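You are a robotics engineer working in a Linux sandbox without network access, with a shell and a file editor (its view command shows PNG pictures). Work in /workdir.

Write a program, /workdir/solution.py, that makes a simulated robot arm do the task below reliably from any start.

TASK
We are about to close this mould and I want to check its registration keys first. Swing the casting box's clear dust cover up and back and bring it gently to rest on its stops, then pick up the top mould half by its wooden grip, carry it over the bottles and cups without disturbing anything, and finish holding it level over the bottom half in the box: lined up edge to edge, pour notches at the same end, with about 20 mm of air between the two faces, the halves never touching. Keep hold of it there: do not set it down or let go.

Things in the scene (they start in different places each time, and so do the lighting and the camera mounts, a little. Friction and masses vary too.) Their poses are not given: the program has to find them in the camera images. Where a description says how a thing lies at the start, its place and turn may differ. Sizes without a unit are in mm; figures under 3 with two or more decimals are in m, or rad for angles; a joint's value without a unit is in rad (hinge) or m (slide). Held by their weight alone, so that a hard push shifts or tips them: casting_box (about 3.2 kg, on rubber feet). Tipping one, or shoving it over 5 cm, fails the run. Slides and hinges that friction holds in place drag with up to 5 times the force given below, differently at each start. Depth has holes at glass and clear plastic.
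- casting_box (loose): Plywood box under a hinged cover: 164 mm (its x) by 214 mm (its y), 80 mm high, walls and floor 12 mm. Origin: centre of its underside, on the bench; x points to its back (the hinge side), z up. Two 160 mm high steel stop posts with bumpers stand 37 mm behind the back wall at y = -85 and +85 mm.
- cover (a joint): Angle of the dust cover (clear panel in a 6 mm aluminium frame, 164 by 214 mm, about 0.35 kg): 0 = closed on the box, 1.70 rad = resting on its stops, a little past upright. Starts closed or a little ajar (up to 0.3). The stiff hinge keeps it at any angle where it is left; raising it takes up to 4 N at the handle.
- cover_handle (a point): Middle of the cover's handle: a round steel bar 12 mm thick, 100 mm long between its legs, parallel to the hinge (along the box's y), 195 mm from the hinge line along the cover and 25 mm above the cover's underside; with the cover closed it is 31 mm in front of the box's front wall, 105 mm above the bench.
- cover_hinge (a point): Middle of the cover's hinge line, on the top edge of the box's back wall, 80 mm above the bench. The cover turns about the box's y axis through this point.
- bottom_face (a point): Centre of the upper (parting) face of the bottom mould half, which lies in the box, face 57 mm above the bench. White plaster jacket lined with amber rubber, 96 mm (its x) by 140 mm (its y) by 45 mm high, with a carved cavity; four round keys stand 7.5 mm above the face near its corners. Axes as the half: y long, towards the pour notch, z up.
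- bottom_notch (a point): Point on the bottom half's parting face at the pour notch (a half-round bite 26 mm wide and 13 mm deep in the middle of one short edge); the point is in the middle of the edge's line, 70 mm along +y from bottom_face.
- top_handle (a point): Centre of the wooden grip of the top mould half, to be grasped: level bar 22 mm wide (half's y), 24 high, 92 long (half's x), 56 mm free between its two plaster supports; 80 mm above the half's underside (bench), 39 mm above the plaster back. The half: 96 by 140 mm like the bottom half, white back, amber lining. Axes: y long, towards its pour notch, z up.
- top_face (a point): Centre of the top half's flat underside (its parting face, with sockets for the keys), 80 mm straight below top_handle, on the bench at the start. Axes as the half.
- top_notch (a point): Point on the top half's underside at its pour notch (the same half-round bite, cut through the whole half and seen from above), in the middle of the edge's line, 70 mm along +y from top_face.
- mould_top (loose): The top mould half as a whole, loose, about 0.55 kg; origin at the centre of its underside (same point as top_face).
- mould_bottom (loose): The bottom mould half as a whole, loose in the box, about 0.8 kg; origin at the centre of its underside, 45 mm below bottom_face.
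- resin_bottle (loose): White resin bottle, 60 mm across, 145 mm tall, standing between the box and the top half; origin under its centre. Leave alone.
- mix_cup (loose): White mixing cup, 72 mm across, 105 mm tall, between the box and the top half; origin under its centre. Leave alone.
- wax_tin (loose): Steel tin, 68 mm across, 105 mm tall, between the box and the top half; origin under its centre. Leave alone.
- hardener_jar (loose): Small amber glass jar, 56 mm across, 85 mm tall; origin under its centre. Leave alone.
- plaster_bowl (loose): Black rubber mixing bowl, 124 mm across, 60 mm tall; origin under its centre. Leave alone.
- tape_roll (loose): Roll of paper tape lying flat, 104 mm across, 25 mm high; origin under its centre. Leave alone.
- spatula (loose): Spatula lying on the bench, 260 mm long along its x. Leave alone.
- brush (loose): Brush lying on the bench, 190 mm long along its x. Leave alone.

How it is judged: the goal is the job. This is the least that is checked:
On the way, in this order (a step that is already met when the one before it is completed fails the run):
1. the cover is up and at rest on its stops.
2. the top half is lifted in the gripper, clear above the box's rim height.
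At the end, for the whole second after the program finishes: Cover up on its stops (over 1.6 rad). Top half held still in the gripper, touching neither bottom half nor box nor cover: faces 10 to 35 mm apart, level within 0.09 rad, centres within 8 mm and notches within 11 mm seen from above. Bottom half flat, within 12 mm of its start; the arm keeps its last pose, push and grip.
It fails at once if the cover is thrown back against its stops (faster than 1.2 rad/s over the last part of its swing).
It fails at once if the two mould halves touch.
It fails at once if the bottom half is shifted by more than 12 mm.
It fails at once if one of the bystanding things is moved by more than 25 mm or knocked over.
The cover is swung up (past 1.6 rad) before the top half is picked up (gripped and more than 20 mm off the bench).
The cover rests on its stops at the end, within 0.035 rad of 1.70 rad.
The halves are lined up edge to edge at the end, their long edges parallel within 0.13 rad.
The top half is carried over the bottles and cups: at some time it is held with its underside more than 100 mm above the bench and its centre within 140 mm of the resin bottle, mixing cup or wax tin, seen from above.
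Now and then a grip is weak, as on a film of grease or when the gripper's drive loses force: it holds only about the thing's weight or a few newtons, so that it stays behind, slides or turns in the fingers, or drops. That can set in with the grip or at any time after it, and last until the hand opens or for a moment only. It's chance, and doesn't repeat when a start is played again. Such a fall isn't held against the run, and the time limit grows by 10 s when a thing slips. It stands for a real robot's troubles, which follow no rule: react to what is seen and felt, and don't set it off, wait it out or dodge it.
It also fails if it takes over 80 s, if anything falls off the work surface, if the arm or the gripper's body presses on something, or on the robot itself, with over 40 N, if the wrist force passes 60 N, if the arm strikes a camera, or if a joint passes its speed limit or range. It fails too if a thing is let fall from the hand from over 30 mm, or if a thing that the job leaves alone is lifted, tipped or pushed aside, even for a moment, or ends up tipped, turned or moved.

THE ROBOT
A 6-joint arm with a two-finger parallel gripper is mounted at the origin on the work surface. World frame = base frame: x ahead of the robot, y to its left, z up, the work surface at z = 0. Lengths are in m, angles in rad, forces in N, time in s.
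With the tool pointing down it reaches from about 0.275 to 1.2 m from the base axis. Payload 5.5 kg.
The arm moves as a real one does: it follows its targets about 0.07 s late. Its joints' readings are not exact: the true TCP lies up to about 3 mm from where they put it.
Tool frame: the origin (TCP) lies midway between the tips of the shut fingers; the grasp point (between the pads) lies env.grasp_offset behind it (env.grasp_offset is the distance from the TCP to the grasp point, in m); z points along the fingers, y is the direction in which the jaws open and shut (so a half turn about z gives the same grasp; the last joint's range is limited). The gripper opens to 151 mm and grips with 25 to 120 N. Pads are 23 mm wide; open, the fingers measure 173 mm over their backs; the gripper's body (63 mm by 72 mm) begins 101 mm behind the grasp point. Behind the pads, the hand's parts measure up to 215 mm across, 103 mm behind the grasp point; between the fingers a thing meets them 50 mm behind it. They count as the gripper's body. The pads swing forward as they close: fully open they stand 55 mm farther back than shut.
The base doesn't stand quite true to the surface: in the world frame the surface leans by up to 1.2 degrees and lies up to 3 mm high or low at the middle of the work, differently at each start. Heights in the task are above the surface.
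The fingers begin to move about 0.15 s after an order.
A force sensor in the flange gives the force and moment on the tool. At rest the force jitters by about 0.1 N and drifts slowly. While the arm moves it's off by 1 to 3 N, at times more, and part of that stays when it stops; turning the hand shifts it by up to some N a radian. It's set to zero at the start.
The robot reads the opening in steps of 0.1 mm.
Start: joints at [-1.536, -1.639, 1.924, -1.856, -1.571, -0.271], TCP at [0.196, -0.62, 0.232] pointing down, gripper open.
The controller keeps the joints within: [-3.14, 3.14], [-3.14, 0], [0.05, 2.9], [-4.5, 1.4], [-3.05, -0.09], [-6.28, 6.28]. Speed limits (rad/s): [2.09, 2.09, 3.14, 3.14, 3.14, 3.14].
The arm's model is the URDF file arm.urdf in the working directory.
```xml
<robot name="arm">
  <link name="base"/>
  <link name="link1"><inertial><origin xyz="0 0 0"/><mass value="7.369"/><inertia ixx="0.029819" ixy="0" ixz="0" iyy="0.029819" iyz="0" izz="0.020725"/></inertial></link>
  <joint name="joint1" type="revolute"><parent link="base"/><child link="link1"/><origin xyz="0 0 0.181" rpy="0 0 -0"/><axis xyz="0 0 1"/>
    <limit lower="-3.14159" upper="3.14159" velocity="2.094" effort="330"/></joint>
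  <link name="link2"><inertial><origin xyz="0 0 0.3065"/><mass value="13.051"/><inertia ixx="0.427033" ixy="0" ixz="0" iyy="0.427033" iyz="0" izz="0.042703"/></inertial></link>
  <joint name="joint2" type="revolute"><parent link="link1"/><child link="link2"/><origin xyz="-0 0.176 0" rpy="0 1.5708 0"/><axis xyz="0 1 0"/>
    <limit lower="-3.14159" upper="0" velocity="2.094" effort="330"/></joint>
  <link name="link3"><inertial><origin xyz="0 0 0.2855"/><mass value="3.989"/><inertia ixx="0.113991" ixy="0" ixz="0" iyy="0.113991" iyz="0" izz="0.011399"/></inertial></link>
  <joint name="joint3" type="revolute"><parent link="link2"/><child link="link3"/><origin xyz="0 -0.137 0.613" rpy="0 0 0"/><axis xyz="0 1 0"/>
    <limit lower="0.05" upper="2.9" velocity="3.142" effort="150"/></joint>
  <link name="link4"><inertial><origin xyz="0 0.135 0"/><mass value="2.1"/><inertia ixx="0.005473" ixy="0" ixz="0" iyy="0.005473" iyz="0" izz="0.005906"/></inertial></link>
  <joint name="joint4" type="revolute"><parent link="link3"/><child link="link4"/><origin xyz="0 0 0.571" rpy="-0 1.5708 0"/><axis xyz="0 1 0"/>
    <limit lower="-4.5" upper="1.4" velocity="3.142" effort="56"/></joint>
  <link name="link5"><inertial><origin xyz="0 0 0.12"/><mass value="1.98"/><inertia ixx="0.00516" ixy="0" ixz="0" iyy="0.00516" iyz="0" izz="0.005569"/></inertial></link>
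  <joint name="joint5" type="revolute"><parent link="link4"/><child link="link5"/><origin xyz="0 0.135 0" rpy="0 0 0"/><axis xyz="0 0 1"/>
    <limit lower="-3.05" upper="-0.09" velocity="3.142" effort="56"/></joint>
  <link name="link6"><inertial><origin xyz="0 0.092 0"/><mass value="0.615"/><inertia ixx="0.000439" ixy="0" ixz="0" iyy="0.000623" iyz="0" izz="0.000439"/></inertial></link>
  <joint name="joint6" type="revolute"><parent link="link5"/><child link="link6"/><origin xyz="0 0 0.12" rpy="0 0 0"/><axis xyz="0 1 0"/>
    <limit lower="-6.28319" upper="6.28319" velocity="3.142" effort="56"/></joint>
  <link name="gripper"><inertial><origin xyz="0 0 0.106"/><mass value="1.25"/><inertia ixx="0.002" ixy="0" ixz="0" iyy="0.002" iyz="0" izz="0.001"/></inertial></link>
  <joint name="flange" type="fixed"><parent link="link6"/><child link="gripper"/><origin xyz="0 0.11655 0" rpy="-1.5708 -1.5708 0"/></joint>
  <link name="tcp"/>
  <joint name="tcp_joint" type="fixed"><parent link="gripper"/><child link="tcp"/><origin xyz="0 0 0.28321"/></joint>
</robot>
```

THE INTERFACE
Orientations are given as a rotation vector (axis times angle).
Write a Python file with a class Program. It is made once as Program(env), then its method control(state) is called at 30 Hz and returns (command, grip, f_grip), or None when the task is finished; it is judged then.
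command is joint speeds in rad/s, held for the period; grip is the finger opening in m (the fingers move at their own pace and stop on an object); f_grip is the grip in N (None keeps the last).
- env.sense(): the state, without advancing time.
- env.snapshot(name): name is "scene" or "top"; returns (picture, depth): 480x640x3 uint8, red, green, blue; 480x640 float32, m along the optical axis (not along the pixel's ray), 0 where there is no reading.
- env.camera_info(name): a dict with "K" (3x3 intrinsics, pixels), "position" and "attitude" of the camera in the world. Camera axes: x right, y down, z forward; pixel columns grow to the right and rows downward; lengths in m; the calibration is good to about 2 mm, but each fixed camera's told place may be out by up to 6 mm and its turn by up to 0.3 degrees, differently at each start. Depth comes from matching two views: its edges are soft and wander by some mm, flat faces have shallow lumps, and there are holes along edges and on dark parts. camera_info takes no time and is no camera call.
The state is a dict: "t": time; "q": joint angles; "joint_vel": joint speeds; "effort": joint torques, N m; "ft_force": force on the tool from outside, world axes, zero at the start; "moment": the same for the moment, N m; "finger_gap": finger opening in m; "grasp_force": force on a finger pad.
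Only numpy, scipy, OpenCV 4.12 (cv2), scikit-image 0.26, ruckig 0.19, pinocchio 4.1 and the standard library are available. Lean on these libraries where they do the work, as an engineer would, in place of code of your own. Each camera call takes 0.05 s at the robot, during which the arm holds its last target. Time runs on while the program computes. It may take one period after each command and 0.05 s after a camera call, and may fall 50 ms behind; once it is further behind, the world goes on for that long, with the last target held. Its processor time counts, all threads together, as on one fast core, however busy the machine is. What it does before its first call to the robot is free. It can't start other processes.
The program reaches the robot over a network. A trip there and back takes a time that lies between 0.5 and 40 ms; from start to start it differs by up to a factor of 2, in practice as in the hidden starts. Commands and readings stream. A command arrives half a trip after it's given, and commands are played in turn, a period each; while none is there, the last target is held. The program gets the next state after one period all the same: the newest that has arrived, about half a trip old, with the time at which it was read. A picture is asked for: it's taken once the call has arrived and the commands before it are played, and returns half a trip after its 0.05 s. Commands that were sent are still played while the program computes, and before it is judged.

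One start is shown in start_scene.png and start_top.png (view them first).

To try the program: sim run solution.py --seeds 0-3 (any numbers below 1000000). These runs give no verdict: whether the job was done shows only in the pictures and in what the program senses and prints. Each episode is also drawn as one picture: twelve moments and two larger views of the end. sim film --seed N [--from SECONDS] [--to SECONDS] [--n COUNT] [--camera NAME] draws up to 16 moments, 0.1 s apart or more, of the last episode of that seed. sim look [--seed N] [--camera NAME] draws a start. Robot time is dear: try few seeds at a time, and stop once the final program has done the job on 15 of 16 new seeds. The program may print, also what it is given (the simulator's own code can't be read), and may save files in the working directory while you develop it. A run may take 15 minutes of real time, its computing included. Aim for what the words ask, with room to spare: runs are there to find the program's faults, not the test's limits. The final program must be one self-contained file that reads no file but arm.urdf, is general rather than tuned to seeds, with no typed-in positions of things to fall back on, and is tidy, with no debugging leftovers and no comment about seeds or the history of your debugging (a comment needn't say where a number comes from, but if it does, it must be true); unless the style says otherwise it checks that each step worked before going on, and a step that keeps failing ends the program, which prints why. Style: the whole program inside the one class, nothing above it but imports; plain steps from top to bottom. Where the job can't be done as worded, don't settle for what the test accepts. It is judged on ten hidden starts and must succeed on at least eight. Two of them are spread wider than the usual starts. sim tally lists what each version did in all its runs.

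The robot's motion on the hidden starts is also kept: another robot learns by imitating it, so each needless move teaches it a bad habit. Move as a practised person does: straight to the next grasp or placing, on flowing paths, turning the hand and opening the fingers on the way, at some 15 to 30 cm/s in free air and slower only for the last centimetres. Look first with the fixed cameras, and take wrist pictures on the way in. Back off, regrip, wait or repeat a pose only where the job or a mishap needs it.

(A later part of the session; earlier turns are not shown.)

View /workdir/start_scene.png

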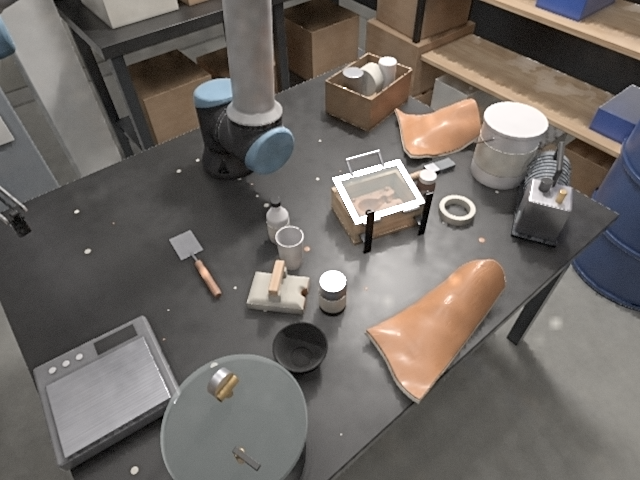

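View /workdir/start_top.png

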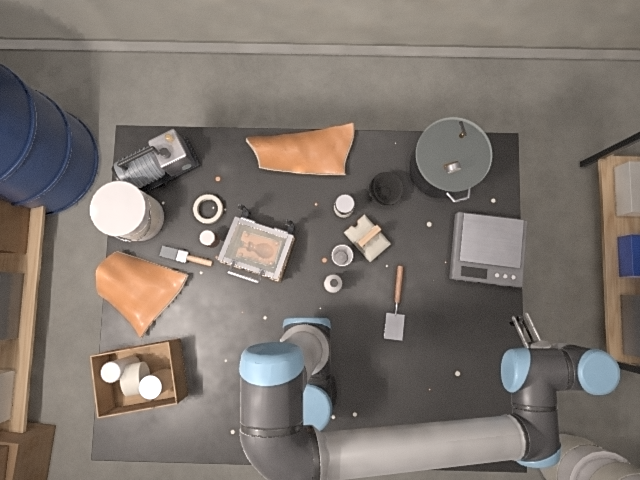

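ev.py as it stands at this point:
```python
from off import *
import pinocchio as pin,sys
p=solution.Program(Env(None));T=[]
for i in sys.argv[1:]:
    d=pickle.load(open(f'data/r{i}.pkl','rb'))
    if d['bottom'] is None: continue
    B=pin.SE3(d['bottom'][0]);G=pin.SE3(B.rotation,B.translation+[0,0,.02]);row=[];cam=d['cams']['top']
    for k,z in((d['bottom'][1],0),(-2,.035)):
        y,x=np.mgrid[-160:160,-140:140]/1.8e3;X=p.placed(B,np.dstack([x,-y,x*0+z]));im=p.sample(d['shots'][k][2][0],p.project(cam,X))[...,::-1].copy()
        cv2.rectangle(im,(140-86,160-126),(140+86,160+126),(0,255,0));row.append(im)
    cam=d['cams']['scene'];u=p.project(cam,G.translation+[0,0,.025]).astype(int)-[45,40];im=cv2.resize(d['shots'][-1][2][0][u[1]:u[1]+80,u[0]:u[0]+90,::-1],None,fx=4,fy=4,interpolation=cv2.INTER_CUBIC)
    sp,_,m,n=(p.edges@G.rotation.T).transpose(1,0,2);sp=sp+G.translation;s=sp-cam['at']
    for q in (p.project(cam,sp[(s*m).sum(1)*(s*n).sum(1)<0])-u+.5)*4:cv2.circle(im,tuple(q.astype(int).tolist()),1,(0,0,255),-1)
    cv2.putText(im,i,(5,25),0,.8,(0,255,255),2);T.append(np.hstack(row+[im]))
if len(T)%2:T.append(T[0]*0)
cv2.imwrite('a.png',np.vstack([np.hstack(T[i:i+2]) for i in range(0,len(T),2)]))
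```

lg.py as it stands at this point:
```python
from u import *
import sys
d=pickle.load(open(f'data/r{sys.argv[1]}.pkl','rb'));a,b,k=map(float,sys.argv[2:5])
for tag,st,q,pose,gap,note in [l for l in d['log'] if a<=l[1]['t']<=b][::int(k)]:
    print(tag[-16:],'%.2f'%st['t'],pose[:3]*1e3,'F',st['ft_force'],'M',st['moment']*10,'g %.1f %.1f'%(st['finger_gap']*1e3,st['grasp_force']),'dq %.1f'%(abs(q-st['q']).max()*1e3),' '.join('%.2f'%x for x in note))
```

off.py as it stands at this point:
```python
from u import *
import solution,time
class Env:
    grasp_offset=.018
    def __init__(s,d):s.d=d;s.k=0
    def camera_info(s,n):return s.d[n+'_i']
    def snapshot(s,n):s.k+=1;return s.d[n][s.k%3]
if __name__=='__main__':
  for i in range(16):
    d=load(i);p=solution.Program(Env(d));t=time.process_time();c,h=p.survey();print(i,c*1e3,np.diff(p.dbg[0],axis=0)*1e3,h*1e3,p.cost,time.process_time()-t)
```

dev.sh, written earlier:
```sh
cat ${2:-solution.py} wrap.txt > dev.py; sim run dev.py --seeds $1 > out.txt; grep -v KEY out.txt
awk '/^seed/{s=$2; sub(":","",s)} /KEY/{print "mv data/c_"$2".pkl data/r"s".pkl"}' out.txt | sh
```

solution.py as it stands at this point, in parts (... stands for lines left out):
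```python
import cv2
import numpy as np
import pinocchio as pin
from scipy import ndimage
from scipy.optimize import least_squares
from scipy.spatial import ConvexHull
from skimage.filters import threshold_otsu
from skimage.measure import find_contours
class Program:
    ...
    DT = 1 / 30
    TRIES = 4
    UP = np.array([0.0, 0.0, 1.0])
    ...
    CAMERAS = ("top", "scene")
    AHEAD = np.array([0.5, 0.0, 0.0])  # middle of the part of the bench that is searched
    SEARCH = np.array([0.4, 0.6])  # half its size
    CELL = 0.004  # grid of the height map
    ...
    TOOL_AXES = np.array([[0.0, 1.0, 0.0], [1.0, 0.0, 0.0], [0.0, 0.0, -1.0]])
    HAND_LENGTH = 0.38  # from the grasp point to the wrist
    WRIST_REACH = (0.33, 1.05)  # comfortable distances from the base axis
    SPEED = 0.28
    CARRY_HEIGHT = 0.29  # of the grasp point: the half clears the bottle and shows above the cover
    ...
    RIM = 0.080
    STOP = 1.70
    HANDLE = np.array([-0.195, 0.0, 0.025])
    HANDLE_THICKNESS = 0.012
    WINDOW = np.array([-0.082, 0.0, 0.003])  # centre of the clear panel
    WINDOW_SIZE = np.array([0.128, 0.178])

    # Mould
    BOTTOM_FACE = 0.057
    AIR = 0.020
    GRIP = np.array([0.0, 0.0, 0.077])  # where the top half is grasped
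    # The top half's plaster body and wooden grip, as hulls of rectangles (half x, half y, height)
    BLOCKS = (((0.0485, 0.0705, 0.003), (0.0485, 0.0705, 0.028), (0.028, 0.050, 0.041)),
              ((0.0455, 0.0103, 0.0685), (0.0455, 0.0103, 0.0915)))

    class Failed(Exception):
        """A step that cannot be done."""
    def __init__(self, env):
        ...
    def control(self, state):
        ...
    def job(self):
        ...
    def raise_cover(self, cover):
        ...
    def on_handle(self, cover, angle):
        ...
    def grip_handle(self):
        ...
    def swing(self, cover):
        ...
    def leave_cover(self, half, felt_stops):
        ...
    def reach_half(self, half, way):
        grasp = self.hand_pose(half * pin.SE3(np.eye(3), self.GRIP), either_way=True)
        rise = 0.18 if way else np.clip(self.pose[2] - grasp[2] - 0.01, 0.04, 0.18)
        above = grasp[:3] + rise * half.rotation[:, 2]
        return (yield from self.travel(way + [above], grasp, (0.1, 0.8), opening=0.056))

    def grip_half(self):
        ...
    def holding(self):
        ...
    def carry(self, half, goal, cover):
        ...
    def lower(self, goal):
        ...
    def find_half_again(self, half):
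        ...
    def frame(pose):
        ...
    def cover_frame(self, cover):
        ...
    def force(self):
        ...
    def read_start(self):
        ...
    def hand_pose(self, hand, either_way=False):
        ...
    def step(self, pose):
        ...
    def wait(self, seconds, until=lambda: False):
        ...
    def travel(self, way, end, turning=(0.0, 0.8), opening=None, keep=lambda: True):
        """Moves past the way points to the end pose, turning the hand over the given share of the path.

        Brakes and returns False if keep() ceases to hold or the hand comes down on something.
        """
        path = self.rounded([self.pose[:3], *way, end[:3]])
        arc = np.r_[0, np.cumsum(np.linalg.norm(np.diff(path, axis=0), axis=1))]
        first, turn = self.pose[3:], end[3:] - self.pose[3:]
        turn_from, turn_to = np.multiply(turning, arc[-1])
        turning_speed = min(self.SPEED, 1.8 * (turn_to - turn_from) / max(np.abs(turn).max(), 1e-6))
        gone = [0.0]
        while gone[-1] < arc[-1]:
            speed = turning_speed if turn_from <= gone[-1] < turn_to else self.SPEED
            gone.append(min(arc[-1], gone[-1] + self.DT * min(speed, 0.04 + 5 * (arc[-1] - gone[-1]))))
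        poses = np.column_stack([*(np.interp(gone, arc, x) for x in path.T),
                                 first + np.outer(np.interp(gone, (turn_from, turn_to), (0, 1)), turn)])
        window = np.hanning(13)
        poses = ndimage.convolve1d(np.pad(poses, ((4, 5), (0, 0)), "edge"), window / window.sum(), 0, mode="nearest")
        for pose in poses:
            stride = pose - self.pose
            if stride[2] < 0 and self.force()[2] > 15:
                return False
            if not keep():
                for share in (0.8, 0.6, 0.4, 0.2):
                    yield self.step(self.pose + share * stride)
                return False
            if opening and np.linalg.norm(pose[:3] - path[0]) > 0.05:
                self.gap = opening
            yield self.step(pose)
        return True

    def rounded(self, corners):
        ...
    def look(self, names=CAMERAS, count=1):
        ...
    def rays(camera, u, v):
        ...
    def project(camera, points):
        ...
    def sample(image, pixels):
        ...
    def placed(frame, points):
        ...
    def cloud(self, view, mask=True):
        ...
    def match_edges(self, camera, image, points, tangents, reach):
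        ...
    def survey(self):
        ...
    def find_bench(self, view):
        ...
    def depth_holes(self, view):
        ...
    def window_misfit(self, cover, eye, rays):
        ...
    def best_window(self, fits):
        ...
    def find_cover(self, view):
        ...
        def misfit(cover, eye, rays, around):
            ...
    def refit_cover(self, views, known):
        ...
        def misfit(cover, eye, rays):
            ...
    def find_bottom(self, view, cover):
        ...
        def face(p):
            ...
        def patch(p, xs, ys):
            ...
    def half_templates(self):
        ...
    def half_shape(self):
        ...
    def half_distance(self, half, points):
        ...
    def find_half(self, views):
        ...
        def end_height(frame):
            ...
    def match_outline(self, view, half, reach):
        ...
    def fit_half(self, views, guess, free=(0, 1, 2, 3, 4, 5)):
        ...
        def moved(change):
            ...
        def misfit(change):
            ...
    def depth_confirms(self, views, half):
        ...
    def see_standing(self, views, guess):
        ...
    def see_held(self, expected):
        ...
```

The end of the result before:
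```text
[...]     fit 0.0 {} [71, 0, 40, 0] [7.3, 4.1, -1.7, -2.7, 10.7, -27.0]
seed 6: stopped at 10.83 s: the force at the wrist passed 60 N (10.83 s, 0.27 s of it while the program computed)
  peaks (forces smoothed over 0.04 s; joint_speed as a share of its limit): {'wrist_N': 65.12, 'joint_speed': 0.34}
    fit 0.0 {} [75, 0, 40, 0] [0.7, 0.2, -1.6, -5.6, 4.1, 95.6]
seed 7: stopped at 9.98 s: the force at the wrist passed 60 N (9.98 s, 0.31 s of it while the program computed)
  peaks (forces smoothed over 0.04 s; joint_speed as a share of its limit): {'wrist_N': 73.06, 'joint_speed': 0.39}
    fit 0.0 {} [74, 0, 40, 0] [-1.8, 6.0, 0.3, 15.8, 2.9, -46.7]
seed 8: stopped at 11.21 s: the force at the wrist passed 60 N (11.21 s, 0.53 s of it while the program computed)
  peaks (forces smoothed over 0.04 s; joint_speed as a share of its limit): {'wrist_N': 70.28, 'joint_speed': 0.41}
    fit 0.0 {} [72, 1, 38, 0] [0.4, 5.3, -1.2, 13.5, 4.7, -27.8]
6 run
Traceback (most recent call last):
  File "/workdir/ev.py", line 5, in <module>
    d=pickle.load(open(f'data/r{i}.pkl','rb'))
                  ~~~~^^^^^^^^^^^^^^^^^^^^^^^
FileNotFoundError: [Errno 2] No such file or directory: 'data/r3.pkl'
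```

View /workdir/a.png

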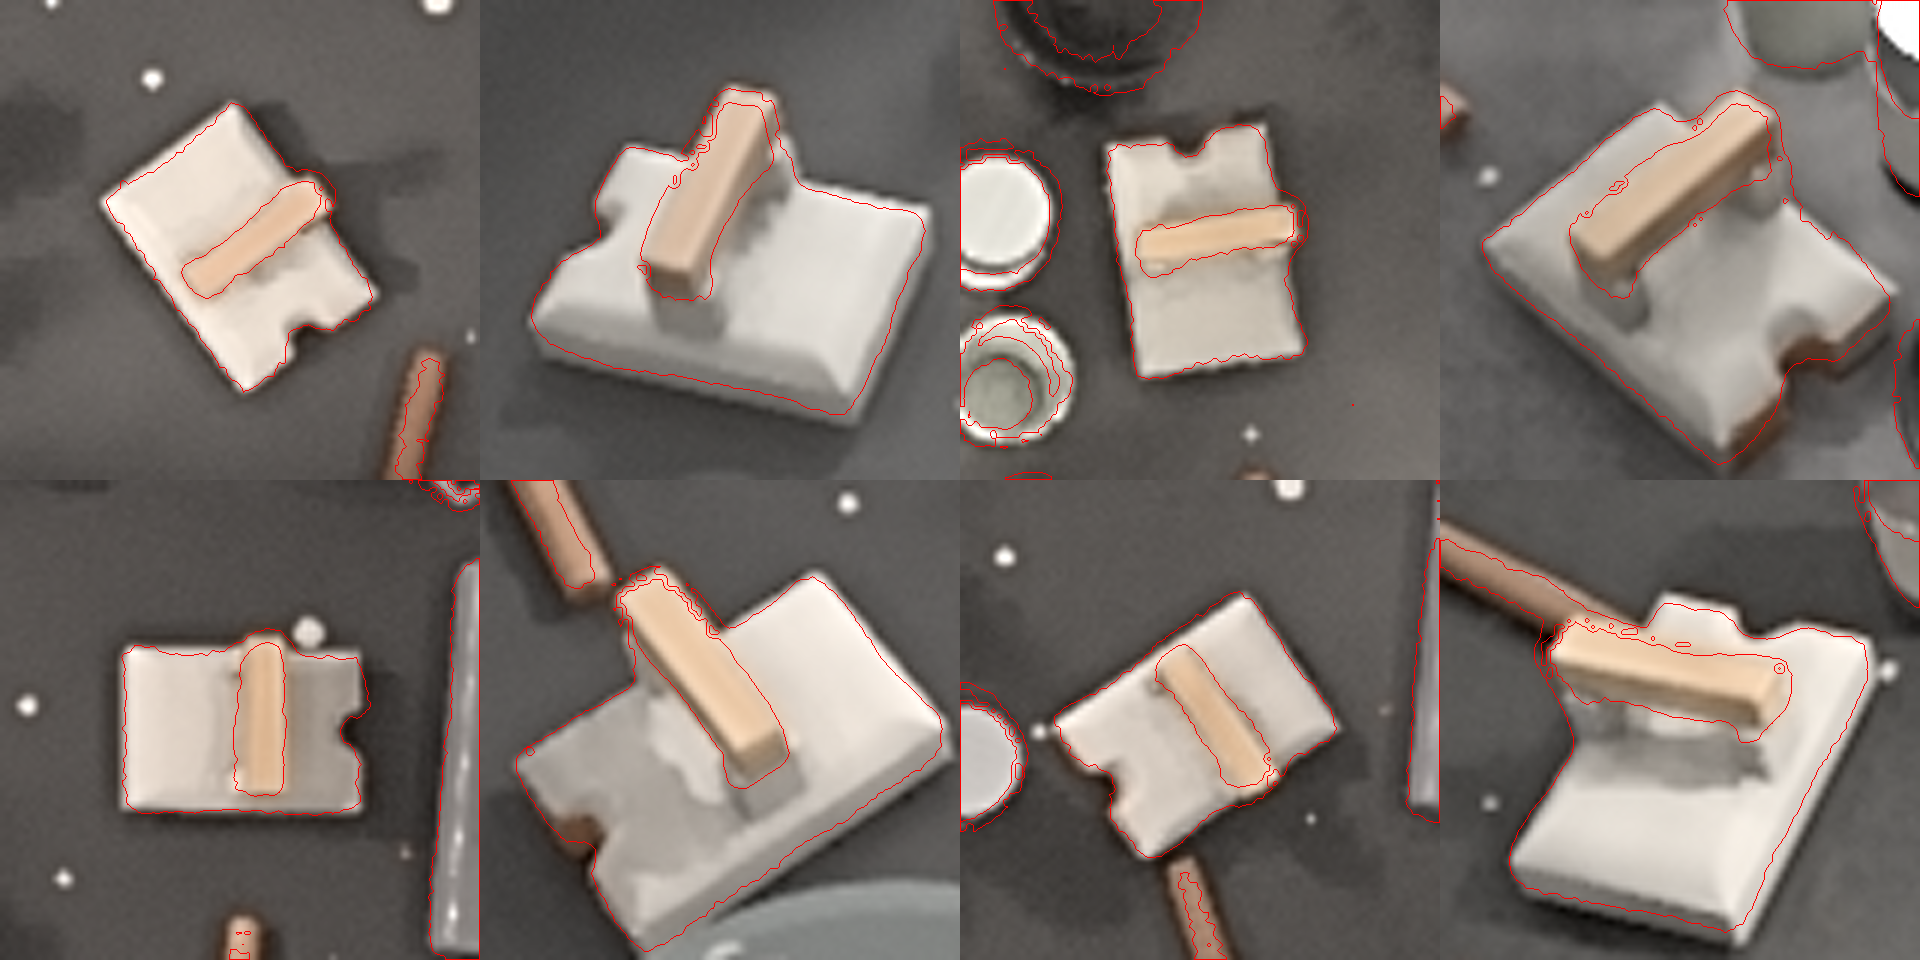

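```bash
cd /workdir; python - <<'E'
s=open('solution.py').read()
s=s.replace("GRIP = np.array([0.0, 0.0, 0.077])  # where the top half is grasped","GRIP = np.array([0.0, 0.0, 0.077, 0.0, 0.0, np.pi / 2])  # the hand's pose on the top half")
s=s.replace("half * pin.SE3(np.eye(3), self.GRIP)","half * self.frame(self.GRIP)")
s=s.replace("""        for pose in poses:
            stride = pose - self.pose
            if stride[2] < 0 and self.force()[2] > 15:
""","""        for tick, pose in enumerate(poses):
            stride = pose - self.pose
            if stride[2] < 0 and tick > 0 and self.force()[2] > 12:
                for back in (4, 7, 8):
                    yield self.step(poses[max(0, tick - back)])
""").replace("0.04 + 5 * (arc","0.035 + 3.5 * (arc")
open('solution.py','w').write(s)
E
grep -n "GRIP" solution.py; sh dev.sh 3-4 | grep -v -e drawn -e printed; python ev.py 3 4;  python lg.py 3 4 9.5 3
```

```text
47:    GRIP = np.array([0.0, 0.0, 0.077, 0.0, 0.0, np.pi / 2])  # the hand's pose on the top half
176:        grasp = self.hand_pose(half * self.frame(self.GRIP), either_way=True)
seed 3: ran (18.27 s, 0.2 s of it while the program computed)
  peaks (forces smoothed over 0.04 s; joint_speed as a share of its limit): {'wrist_N': 15.26, 'joint_speed': 0.37}
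    fit 0.0 {} [71, 0, 40, 0] [-1.9, 4.5, 0.0, 14.1, 6.8, -85.9]
    cover [0.674, -0.005, -0.358, 0.123] [-0.8, 0.8, 2.5, 1708.9]
    bottom [-82.5, 5.1, -2.0]
    fit 14.2 {'free': (0, 1, 2, 4)} [34, 1, 16, 0] [-0.3, 0.7, -2.2, 0.0, 17.7, 0.0]
    fit 14.2 {'free': (0, 1, 2)} [34, 1, 16, 0] [0.1, 0.7, -2.3, 0.0, -0.0, 0.0]
    Done: the cover stands at 1.709 rad and the top half is held over the bottom half.
seed 4: ran (19.72 s, 0.18 s of it while the program computed)
  peaks (forces smoothed over 0.04 s; joint_speed as a share of its limit): {'wrist_N': 16.39, 'joint_speed': 0.37}
    fit 0.0 {} [88, 0, 40, 0] [1.5, -0.4, -1.4, 0.6, -9.6, -4.0]
    cover [0.613, 0.234, -0.046, 0.262] [-1.5, -0.5, 4.0, 1708.3]
    bottom [-80.0, 0.3, -38.3]
    fit 15.7 {'free': (0, 1, 2, 4)} [24, 1, 12, 0] [-2.7, 2.9, -1.0, 0.0, 15.4, 0.0]
    fit 15.7 {'free': (0, 1, 2)} [24, 1, 12, 0] [-2.3, 3.0, -1.0, 0.0, -0.0, 0.0]
    Done: the cover stands at 1.708 rad and the top half is held over the bottom half.
2 run
over/grip_handle 4.00 [495.9  61.5 128.7] F [ 0.4 -0.5 -0.2] M [0.7 3.1 0. ] g 36.0 0.0 dq 0.3 
over/grip_handle 4.10 [495.9  61.5 128.7] F [ 0.  -0.5 -0.1] M [0.8 3.  0.1] g 36.0 0.0 dq 0.0 
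over/grip_handle 4.20 [495.9  61.5 128.7] F [ 0.4 -0.7  0. ] M [0.7 2.9 0. ] g 33.6 0.0 dq 0.0 
over/grip_handle 4.30 [495.9  61.5 128.7] F [ 0.3 -0.5  0.1] M [ 0.6  3.  -0. ] g 29.0 0.0 dq 0.0 
over/grip_handle 4.40 [495.9  61.5 128.7] F [ 0.3 -0.6  0.1] M [0.7 3.  0.1] g 24.6 0.0 dq 0.0 
over/grip_handle 4.50 [495.9  61.5 128.7] F [ 0.1 -0.7 -0.2] M [0.7 3.  0.1] g 20.1 0.0 dq 0.0 
over/grip_handle 4.60 [494.6  62.  128.6] F [-7.6  1.8  5.8] M [10.  32.4  0.3] g 15.7 4.2 dq 2.5 
over/grip_handle 4.70 [494.2  62.2 128.5] F [-10.8   3.4   5.5] M [13.6 40.9  0.6] g 11.3 9.2 dq 1.2 
aise_cover/swing 4.80 [494.2  62.1 128.9] F [-4.6  1.   1. ] M [ 7.3 20.3  0.5] g 9.9 29.5 dq 1.8 
aise_cover/swing 4.90 [495.1  61.8 132.8] F [ 2.   0.  -9.1] M [ 3.2 -4.2  0.6] g 9.8 29.9 dq 18.6 
aise_cover/swing 5.00 [497.4  61.  140.2] F [ 1.3 -0.5 -9.7] M [ 2.9 -1.   0.5] g 9.8 29.9 dq 37.7 
aise_cover/swing 5.10 [501.1  59.6 151.3] F [-1.4 -0.5 -8.8] M [5.1 9.5 0.5] g 9.8 30.0 dq 55.0 
aise_cover/swing 5.20 [507.   57.4 165.6] F [-5.6  1.1 -8.4] M [ 8.5 22.4  0.5] g 9.8 30.2 dq 69.8 
aise_cover/swing 5.30 [514.3  54.7 180.4] F [-10.5   2.8  -5. ] M [14.3 43.5  0.8] g 9.8 30.6 dq 71.6 
aise_cover/swing 5.40 [522.4  51.6 194.7] F [-14.2   4.2  -1.2] M [17.5 54.2  1. ] g 9.8 30.8 dq 68.7 
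aise_cover/swing 5.50 [531.6  48.1 208.2] F [-14.2   3.4  -1.3] M [16.7 51.7  1.1] g 9.8 30.6 dq 66.2 
aise_cover/swing 5.60 [542.   44.2 220.8] F [-12.6   3.4  -0.1] M [15.6 46.4  1.1] g 9.8 30.4 dq 64.1 
aise_cover/swing 5.70 [553.2  40.  232.4] F [-13.    4.8   1.6] M [15.4 43.8  1. ] g 9.8 30.3 dq 62.3 
aise_cover/swing 5.80 [565.4  35.4 242.9] F [-11.5   3.1   1. ] M [14.1 39.2  0.8] g 9.8 30.1 dq 62.4 
aise_cover/swing 5.90 [578.4  30.6 252.2] F [-12.8   4.2   2.8] M [15.2 39.7  0.6] g 9.8 30.0 dq 62.9 
aise_cover/swing 6.00 [592.1  25.5 260.3] F [-12.5   3.7   3.6] M [14.8 38.8  0.5] g 9.8 30.0 dq 63.4 
aise_cover/swing 6.10 [606.4  20.1 267.1] F [-10.    2.7   4.7] M [13.8 34.9  0.5] g 9.8 29.8 dq 63.8 
aise_cover/swing 6.20 [621.2  14.6 272.7] F [-10.4   2.3   6.2] M [15.  34.6 -0.2] g 9.8 29.8 dq 64.3 
aise_cover/swing 6.30 [636.4   8.9 276.8] F [-9.4  3.7  7. ] M [15.  31.3 -1.1] g 9.8 29.7 dq 64.8 
aise_cover/swing 6.40 [651.8   3.2 279.6] F [-8.3  4.1  7.2] M [14.9 31.4 -1.2] g 9.8 29.7 dq 65.2 
aise_cover/swing 6.50 [667.4  -2.6 280.9] F [-8.1  3.   9.6] M [14.2 30.7 -1.2] g 9.8 29.7 dq 65.7 
aise_cover/swing 6.60 [682.1  -8.  281. ] F [-5.8  2.6 11.1] M [13.7 27.6 -1.9] g 9.8 29.6 dq 61.9 
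aise_cover/swing 6.70 [693.  -12.  280.5] F [-4.7  3.  13.1] M [16.2 31.4 -2.8] g 9.8 29.9 dq 47.4 
aise_cover/swing 6.80 [701.  -14.9 279.8] F [-4.4  1.7  9.8] M [12.2 23.5 -2.3] g 9.8 29.5 dq 34.8 
aise_cover/swing 6.90 [706.7 -17.  278.9] F [-4.2  1.7  7.2] M [ 8.9 16.9 -1.7] g 9.8 29.5 dq 25.4 
aise_cover/swing 7.00 [710.9 -18.5 278.3] F [-4.2  1.2  7.2] M [ 7.6 15.2 -1.3] g 9.8 29.5 dq 18.7 
aise_cover/swing 7.10 [713.9 -19.7 277.7] F [-4.6  1.4  5.1] M [ 5.8 11.3 -1.2] g 9.7 29.6 dq 13.7 
aise_cover/swing 7.20 [716.1 -20.5 277.2] F [-4.6  1.5  4.6] M [ 5.2  9.4 -1.3] g 9.7 29.6 dq 10.0 
aise_cover/swing 7.30 [717.7 -21.1 276.8] F [-4.8  1.4  4.4] M [ 4.9  9.1 -1.2] g 9.7 29.6 dq 7.4 
aise_cover/swing 7.40 [719.1 -21.6 276.4] F [-5.4  1.5  3.5] M [ 4.2  7.7 -1.1] g 9.7 29.6 dq 6.5 
aise_cover/swing 7.50 [720.6 -22.1 276. ] F [-4.9  1.4  3.7] M [ 4.3  8.1 -1. ] g 9.7 29.6 dq 6.5 
raise_cover/wait 7.60 [721.5 -22.5 275.7] F [-7.8  2.2  4.3] M [ 7.  14.9 -1. ] g 9.7 29.8 dq 4.3 
raise_cover/wait 7.70 [721.5 -22.5 275.7] F [-11.6   3.7   7.3] M [13.4 33.4 -0.1] g 9.7 30.0 dq 2.3 
raise_cover/wait 7.80 [721.5 -22.5 275.7] F [ 0.1 -1.7 -1.6] M [ -9.  -22.2  -0. ] g 16.0 0.0 dq 1.2 
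each_half/travel 7.90 [722.2 -22.8 277.4] F [-0.3 -0.8 -1.2] M [ -8.4 -21.3  -0.1] g 31.9 0.0 dq 4.2 
each_half/travel 8.00 [726.5 -24.5 288.2] F [-1.4 -0.4 -3.2] M [ -8.9 -22.3  -0.1] g 35.9 0.0 dq 25.9 
each_half/travel 8.10 [732.6 -30.4 308.9] F [-0.3 -0.1 -3.8] M [ -8.3 -23.4  -0.8] g 35.9 0.0 dq 46.4 
each_half/travel 8.20 [730.6 -44.4 326.2] F [ 1.4  0.3 -1.4] M [ -6.1 -23.6  -3.2] g 35.9 0.0 dq 16.4 
each_half/travel 8.30 [717.5 -64.6 331.5] F [2.5 1.  1.8] M [ -5.9 -22.5  -3.1] g 35.9 0.0 dq 44.9 
each_half/travel 8.40 [699.6 -85.5 328.8] F [ 1.2 -2.4  0.9] M [ -8.1 -20.1  -0.7] g 42.3 0.0 dq 76.5 
each_half/travel 8.50 [ 681.  -105.8  323.8] F [ 0.8 -1.1 -0.2] M [ -9.  -18.1   0.1] g 55.7 0.0 dq 78.7 
each_half/travel 8.60 [ 662.3 -126.   318.5] F [ 0.7 -0.6 -0.5] M [ -9.2 -16.9  -0.1] g 56.0 0.0 dq 74.4 
each_half/travel 8.70 [ 643.6 -146.2  313.1] F [ 0.5 -0.6 -0.9] M [ -9.3 -15.5  -0.1] g 56.0 0.0 dq 69.9 
each_half/travel 8.80 [ 625.  -166.3  307.8] F [-0.2 -0.8 -0.8] M [ -9.2 -14.   -0. ] g 56.0 0.0 dq 66.2 
each_half/travel 8.90 [ 606.3 -186.5  302.4] F [ 0.6 -1.7 -1.6] M [ -9.  -12.5  -0.1] g 56.0 0.0 dq 62.9 
each_half/travel 9.00 [ 587.6 -206.7  297.1] F [ 1.4 -1.8 -1.1] M [ -8.6 -11.1  -0. ] g 56.0 0.0 dq 59.9 
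each_half/travel 9.10 [ 568.9 -226.8  291.7] F [ 1.9 -0.8 -0.9] M [-8.2 -9.6  0. ] g 56.0 0.0 dq 59.0 
each_half/travel 9.20 [ 550.3 -247.   286.4] F [ 0.4 -1.2 -0.4] M [-7.6 -8.1 -0. ] g 56.0 0.0 dq 58.2 
each_half/travel 9.30 [ 531.6 -267.2  281. ] F [-0.  -1.8  0.3] M [-6.9 -6.8  0. ] g 56.0 0.0 dq 57.8 
each_half/travel 9.40 [ 512.9 -287.3  275.6] F [ 0.1 -1.5 -0.1] M [-6.2 -5.4  0. ] g 56.0 0.0 dq 57.7 
each_half/travel 9.50 [ 494.4 -307.3  269.5] F [ 1.3 -2.7  0.9] M [-5.4 -4.   0.1] g 56.0 0.0 dq 59.1
```

```bash
cd /workdir; sh dev.sh 5-10 | grep -v -e drawn -e printed; python ev.py 3 4 5 6 7 8 9 10
```

View /workdir/a.png

```text
seed 5: ran (20.17 s, 0.26 s of it while the program computed)
  peaks (forces smoothed over 0.04 s; joint_speed as a share of its limit): {'wrist_N': 17.2, 'joint_speed': 0.4}
    fit 0.0 {} [71, 0, 40, 0] [7.3, 4.1, -1.7, -2.7, 10.7, -27.0]
    cover [0.69, 0.187, -0.075, 0.017] [-1.1, -0.0, -3.3, 1708.9]
    bottom [-84.4, 0.3, -35.7]
    fit 16.1 {'free': (0, 1, 2, 4)} [25, 0, 10, 0] [-0.6, 1.3, -3.8, 0.0, 25.1, 0.0]
    fit 16.1 {'free': (0, 1, 2)} [25, 0, 10, 0] [-0.6, 1.0, -3.8, 0.0, -0.0, 0.0]
    Done: the cover stands at 1.709 rad and the top half is held over the bottom half.
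seed 6: ran (18.78 s, 0.28 s of it while the program computed)
  peaks (forces smoothed over 0.04 s; joint_speed as a share of its limit): {'wrist_N': 17.88, 'joint_speed': 0.48}
    fit 0.0 {} [75, 0, 40, 0] [0.7, 0.2, -1.6, -5.6, 4.1, 95.6]
    cover [0.718, 0.034, -0.09, 0.04] [-1.4, 0.3, 0.4, 1711.2]
    bottom [-84.3, -0.8, -29.7]
    fit 14.7 {'free': (0, 1, 2, 4)} [27, 0, 10, 0] [1.3, 1.4, -4.5, -0.0, -4.5, 0.0]
    fit 14.7 {'free': (0, 1, 2)} [26, 0, 10, 0] [1.1, 1.4, -4.5, 0.0, -0.0, 0.0]
    Done: the cover stands at 1.711 rad and the top half is held over the bottom half.
seed 7: ran (17.92 s, 0.25 s of it while the program computed)
  peaks (forces smoothed over 0.04 s; joint_speed as a share of its limit): {'wrist_N': 17.19, 'joint_speed': 0.39}
    fit 0.0 {} [74, 0, 40, 0] [-1.8, 6.0, 0.3, 15.8, 2.9, -46.7]
    cover [0.605, 0.113, -0.356, 0.241] [-0.5, 1.1, 8.1, 1710.3]
    bottom [-82.1, 5.2, 26.5]
    fit 13.9 {'free': (0, 1, 2, 4)} [31, 0, 14, 0] [-2.9, 3.7, -1.1, 0.0, 27.0, 0.0]
    fit 13.9 {'free': (0, 1, 2)} [31, 0, 13, 0] [-1.7, 3.8, -1.3, 0.0, -0.0, 0.0]
    Done: the cover stands at 1.710 rad and the top half is held over the bottom half.
seed 8: ran (19.11 s, 0.4 s of it while the program computed)
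  peaks (forces smoothed over 0.04 s; joint_speed as a share of its limit): {'wrist_N': 15.89, 'joint_speed': 0.41}
    fit 0.0 {} [72, 1, 38, 0] [0.4, 5.3, -1.2, 13.5, 4.7, -27.8]
    cover [0.679, 0.209, -0.023, 0.036] [-0.6, -0.2, 2.1, 1713.8]
    bottom [-78.3, 0.2, -9.6]
    fit 15.1 {'free': (0, 1, 2, 4)} [24, 2, 9, 0] [0.6, 2.2, -3.6, 0.0, 13.4, 0.0]
    fit 15.1 {'free': (0, 1, 2)} [25, 2, 6, 0] [1.1, 2.2, -3.7, 0.0, -0.0, 0.0]
    Done: the cover stands at 1.714 rad and the top half is held over the bottom half.
seed 9: ran (18.37 s, 0.23 s of it while the program computed)
  peaks (forces smoothed over 0.04 s; joint_speed as a share of its limit): {'wrist_N': 15.88, 'joint_speed': 0.39}
    fit 0.0 {} [95, 0, 40, 0] [4.9, 0.2, -2.2, -1.0, -21.9, -7.7]
    cover [0.674, 0.137, 0.351, 0.165] [-1.1, -0.5, -1.6, 1709.5]
    bottom [-84.5, -1.3, 8.7]
    fit 14.3 {'free': (0, 1, 2, 4)} [24, 0, 9, 0] [5.5, 3.0, -2.8, 0.0, 3.9, 0.0]
    fit 14.3 {'free': (0, 1, 2)} [24, 0, 9, 0] [5.6, 3.0, -2.8, 0.0, -0.0, 0.0]
    Done: the cover stands at 1.710 rad and the top half is held over the bottom half.
seed 10: ran (18.4 s, 0.19 s of it while the program computed)
  peaks (forces smoothed over 0.04 s; joint_speed as a share of its limit): {'wrist_N': 15.1, 'joint_speed': 0.41}
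    fit 0.0 {} [88, 0, 40, 0] [0.6, 2.3, -0.2, 16.4, 27.6, -29.3]
    cover [0.597, 0.165, -0.334, 0.129] [-0.5, 0.3, 5.2, 1712.2]
    bottom [-81.6, -1.9, 39.0]
    fit 14.4 {'free': (0, 1, 2, 4)} [33, 1, 14, 0] [4.6, 7.4, -0.3, 0.0, 8.0, 0.0]
    fit 14.4 {'free': (0, 1, 2)} [26, 1, 12, 0] [-3.8, 7.9, -0.6, 0.0, -0.0, 0.0]
    Done: the cover stands at 1.712 rad and the top half is held over the bottom half.
6 run
```

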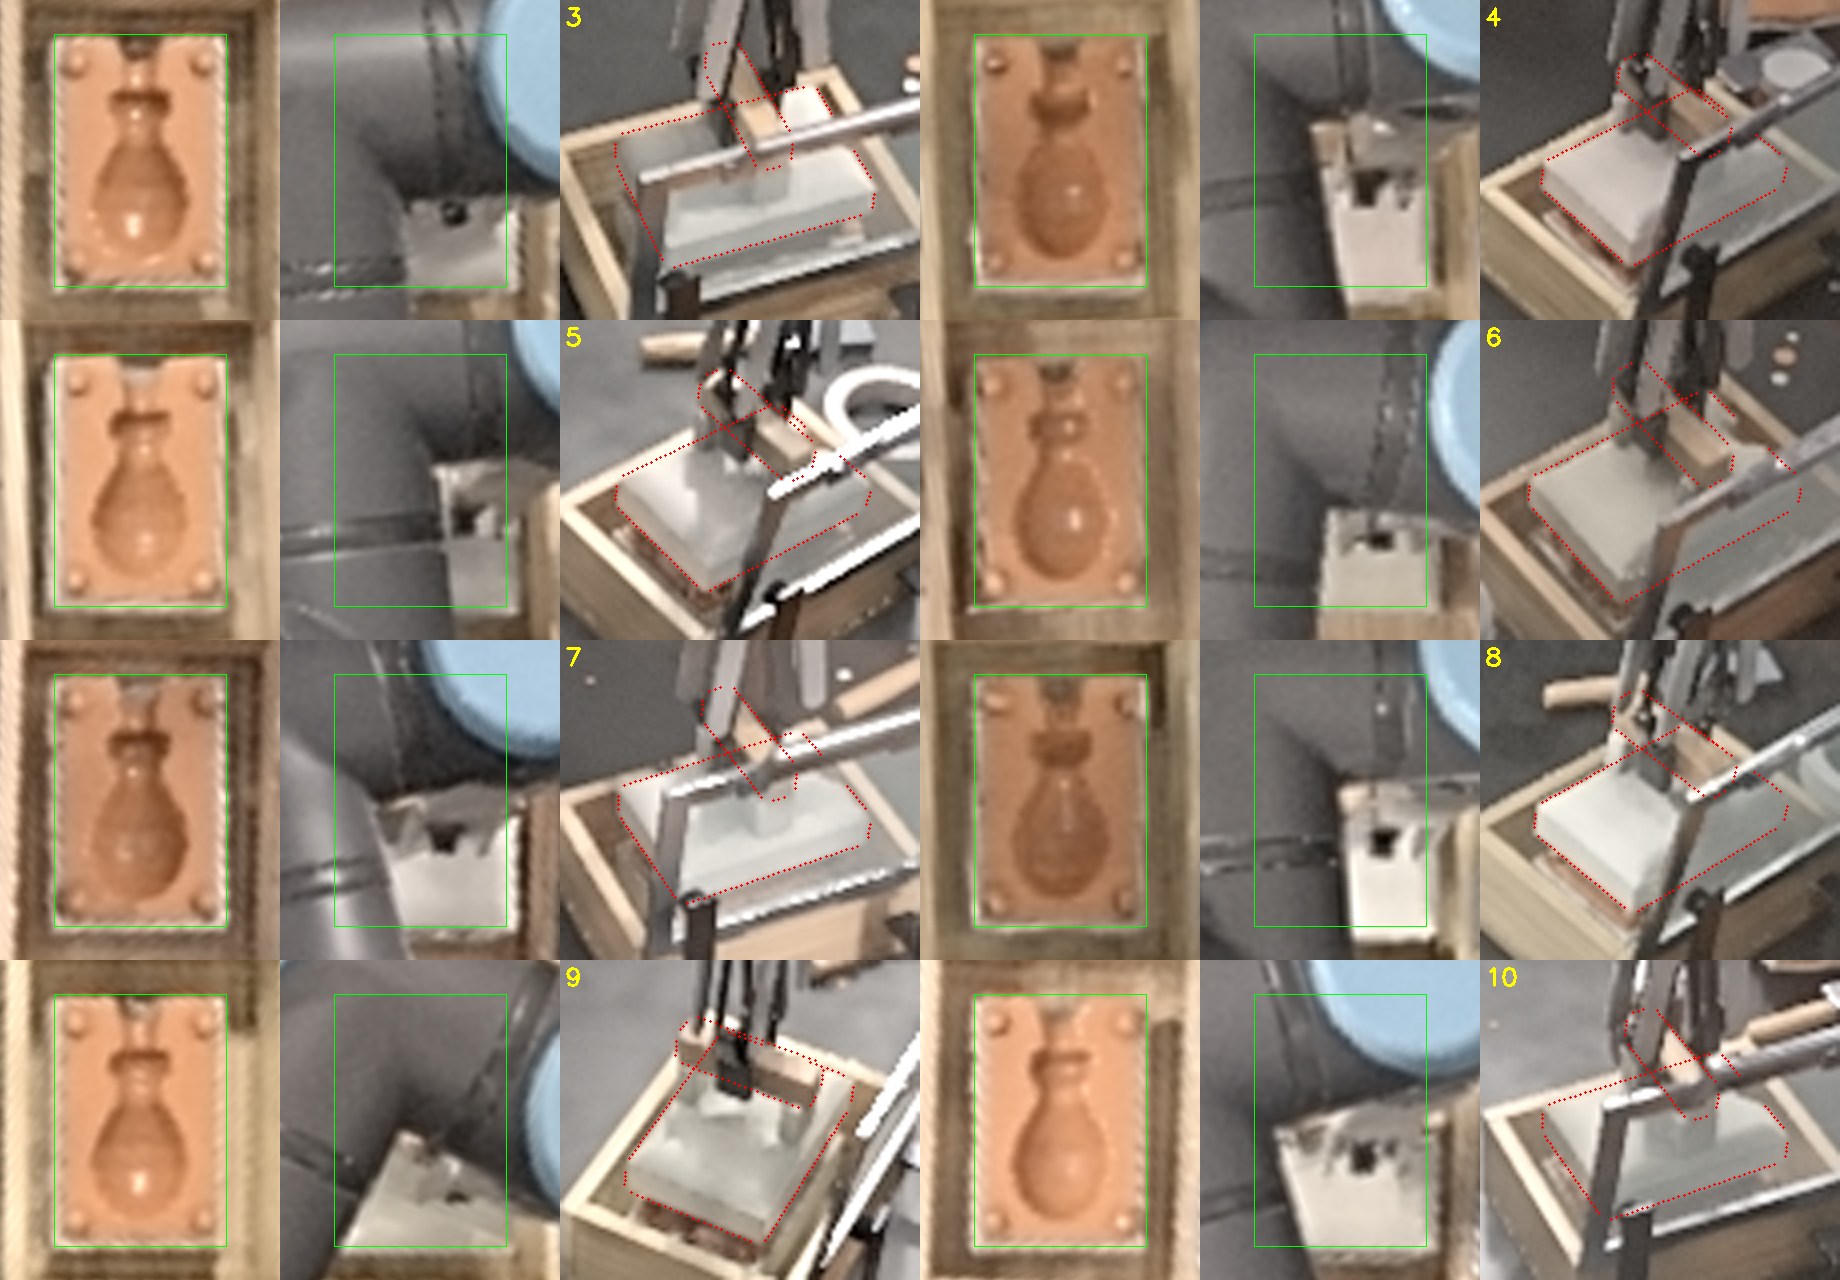

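```bash
cd /workdir; cat > hv.py <<'E'
from off import *
import pinocchio as pin,sys
p=solution.Program(Env(None))
def mk(d,ks):
    S=[d['shots'][k] for k in ks];D=np.array([s[2][1] for s in S])
    return dict(camera=d['cams'][S[0][1]],colour=np.mean([s[2][0] for s in S],0).astype('f4'),depth=(D.sum(0)/np.maximum((D>0).sum(0),1)).astype('f4'))
def draw(v,G,w=45,S=5):
    cam=v['camera'];u=p.project(cam,G.translation+[0,0,.035]).astype(int)-w;sl=np.s_[u[1]:u[1]+2*w,u[0]:u[0]+2*w]
    im=cv2.resize(v['colour'][sl][...,::-1],None,fx=S,fy=S,interpolation=cv2.INTER_CUBIC).clip(0,255).astype('u1')
    Z=np.full((480,640),np.nan);Z[v['depth']>0]=p.cloud(v)[:,2]-G.translation[2]-.041;z=cv2.resize(hcol(Z[sl],-.012,.012),None,fx=S,fy=S,interpolation=0)
    sp,_,m,n=(p.edges@G.rotation.T).transpose(1,0,2);sp=sp+G.translation;s=sp-cam['at']
    for q in (p.project(cam,sp[(s*m).sum(1)*(s*n).sum(1)<0])-u+.5)*S:
        for a in(im,z):cv2.circle(a,tuple(q.astype(int).tolist()),1,(0,0,255),-1)
    return np.hstack([im,z])
def nominal(d,k):
    H=p.frame(d['shots'][k][3]);B=pin.SE3(d['bottom'][0])
    return max((H*p.frame(np.r_[0,0,-.077,0,0,a]) for a in(np.pi/2,-np.pi/2)),key=lambda f:f.rotation[:,1]@B.rotation[:,1])
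if __name__=='__main__':
  T=[]
  for i in sys.argv[1:]:
    d=pickle.load(open(f'data/r{i}.pkl','rb'));v=mk(d,(6,7));T.append(draw(v,p.fit_half([v],nominal(d,6),free=(0,1,2))))
  cv2.imwrite('a.png',np.vstack([np.hstack(T[i:i+2]) for i in range(0,len(T),2)]))
  A=[]
  for i in range(3,11):
    d=pickle.load(open(f'data/r{i}.pkl','rb'));B=pin.SE3(d['bottom'][0]);v=mk(d,(4,));y,x=np.mgrid[-85:86,-60:61]/1e3
    A.append(p.sample(v['colour'],p.project(v['camera'],p.placed(B,np.dstack([x,y,x*0])))))
  A=np.mean(A,0);np.set_printoptions(precision=0)
  for name,pr in(('x- from-56',A[30:140,4:24].mean(0)),('x+ from 56',A[30:140,116:96:-1].mean(0)),('y- from -78',A[7:27,30:90].mean(1)),('y+ from 78',A[163:143:-1][:,np.r_[24:42,78:96]].mean(1))):
    print(name,'\n RG',pr[:,0]-pr[:,1],'\n G ',pr[:,1],'\n B ',pr[:,2])
E
export OMP_NUM_THREADS=1 OPENBLAS_NUM_THREADS=1; python hv.py 4 5 7 8 9 10
```

View /workdir/a.png

```text
x- from-56 
 RG [21. 21. 21. 21. 22. 22. 23. 25. 26. 28. 30. 32. 35. 37. 40. 42. 45. 47. 49. 51.] 
 G  [ 92.  92.  94.  99. 107. 119. 134. 150. 165. 174. 175. 171. 163. 157. 155. 154. 154. 154. 153. 153.] 
 B  [ 70.  70.  73.  78.  86.  98. 113. 129. 143. 151. 152. 146. 138. 130. 126. 124. 123. 122. 120. 118.]
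x+ from 56 
 RG [23. 24. 24. 24. 25. 25. 26. 27. 29. 30. 32. 34. 36. 38. 41. 43. 45. 47. 49. 51.] 
 G  [120. 118. 114. 111. 109. 110. 115. 124. 138. 152. 164. 170. 170. 165. 159. 155. 153. 152. 152. 152.] 
 B  [ 95.  93.  90.  86.  84.  85.  90. 100. 113. 127. 138. 144. 142. 137. 130. 125. 121. 119. 118. 117.]
y- from -78 
 RG [23. 23. 23. 24. 24. 25. 27. 28. 30. 32. 35. 37. 39. 42. 44. 47. 49. 51. 53. 55.] 
 G  [100. 100. 103. 110. 120. 135. 151. 166. 174. 174. 168. 160. 154. 151. 151. 152. 153. 153. 153. 153.] 
 B  [ 77.  78.  81.  88.  98. 113. 129. 142. 150. 149. 142. 133. 125. 122. 120. 120. 119. 118. 118. 117.]
y+ from 78 
 RG [29. 30. 30. 32. 33. 34. 36. 38. 40. 42. 44. 45. 47. 49. 50. 52. 53. 54. 55. 55.] 
 G  [103. 103. 103. 102. 102. 102. 103. 108. 118. 132. 146. 158. 165. 166. 163. 160. 157. 155. 153. 153.] 
 B  [ 77.  76.  76.  75.  74.  73.  74.  78.  87. 100. 114. 125. 131. 131. 128. 124. 121. 118. 116. 115.]
```

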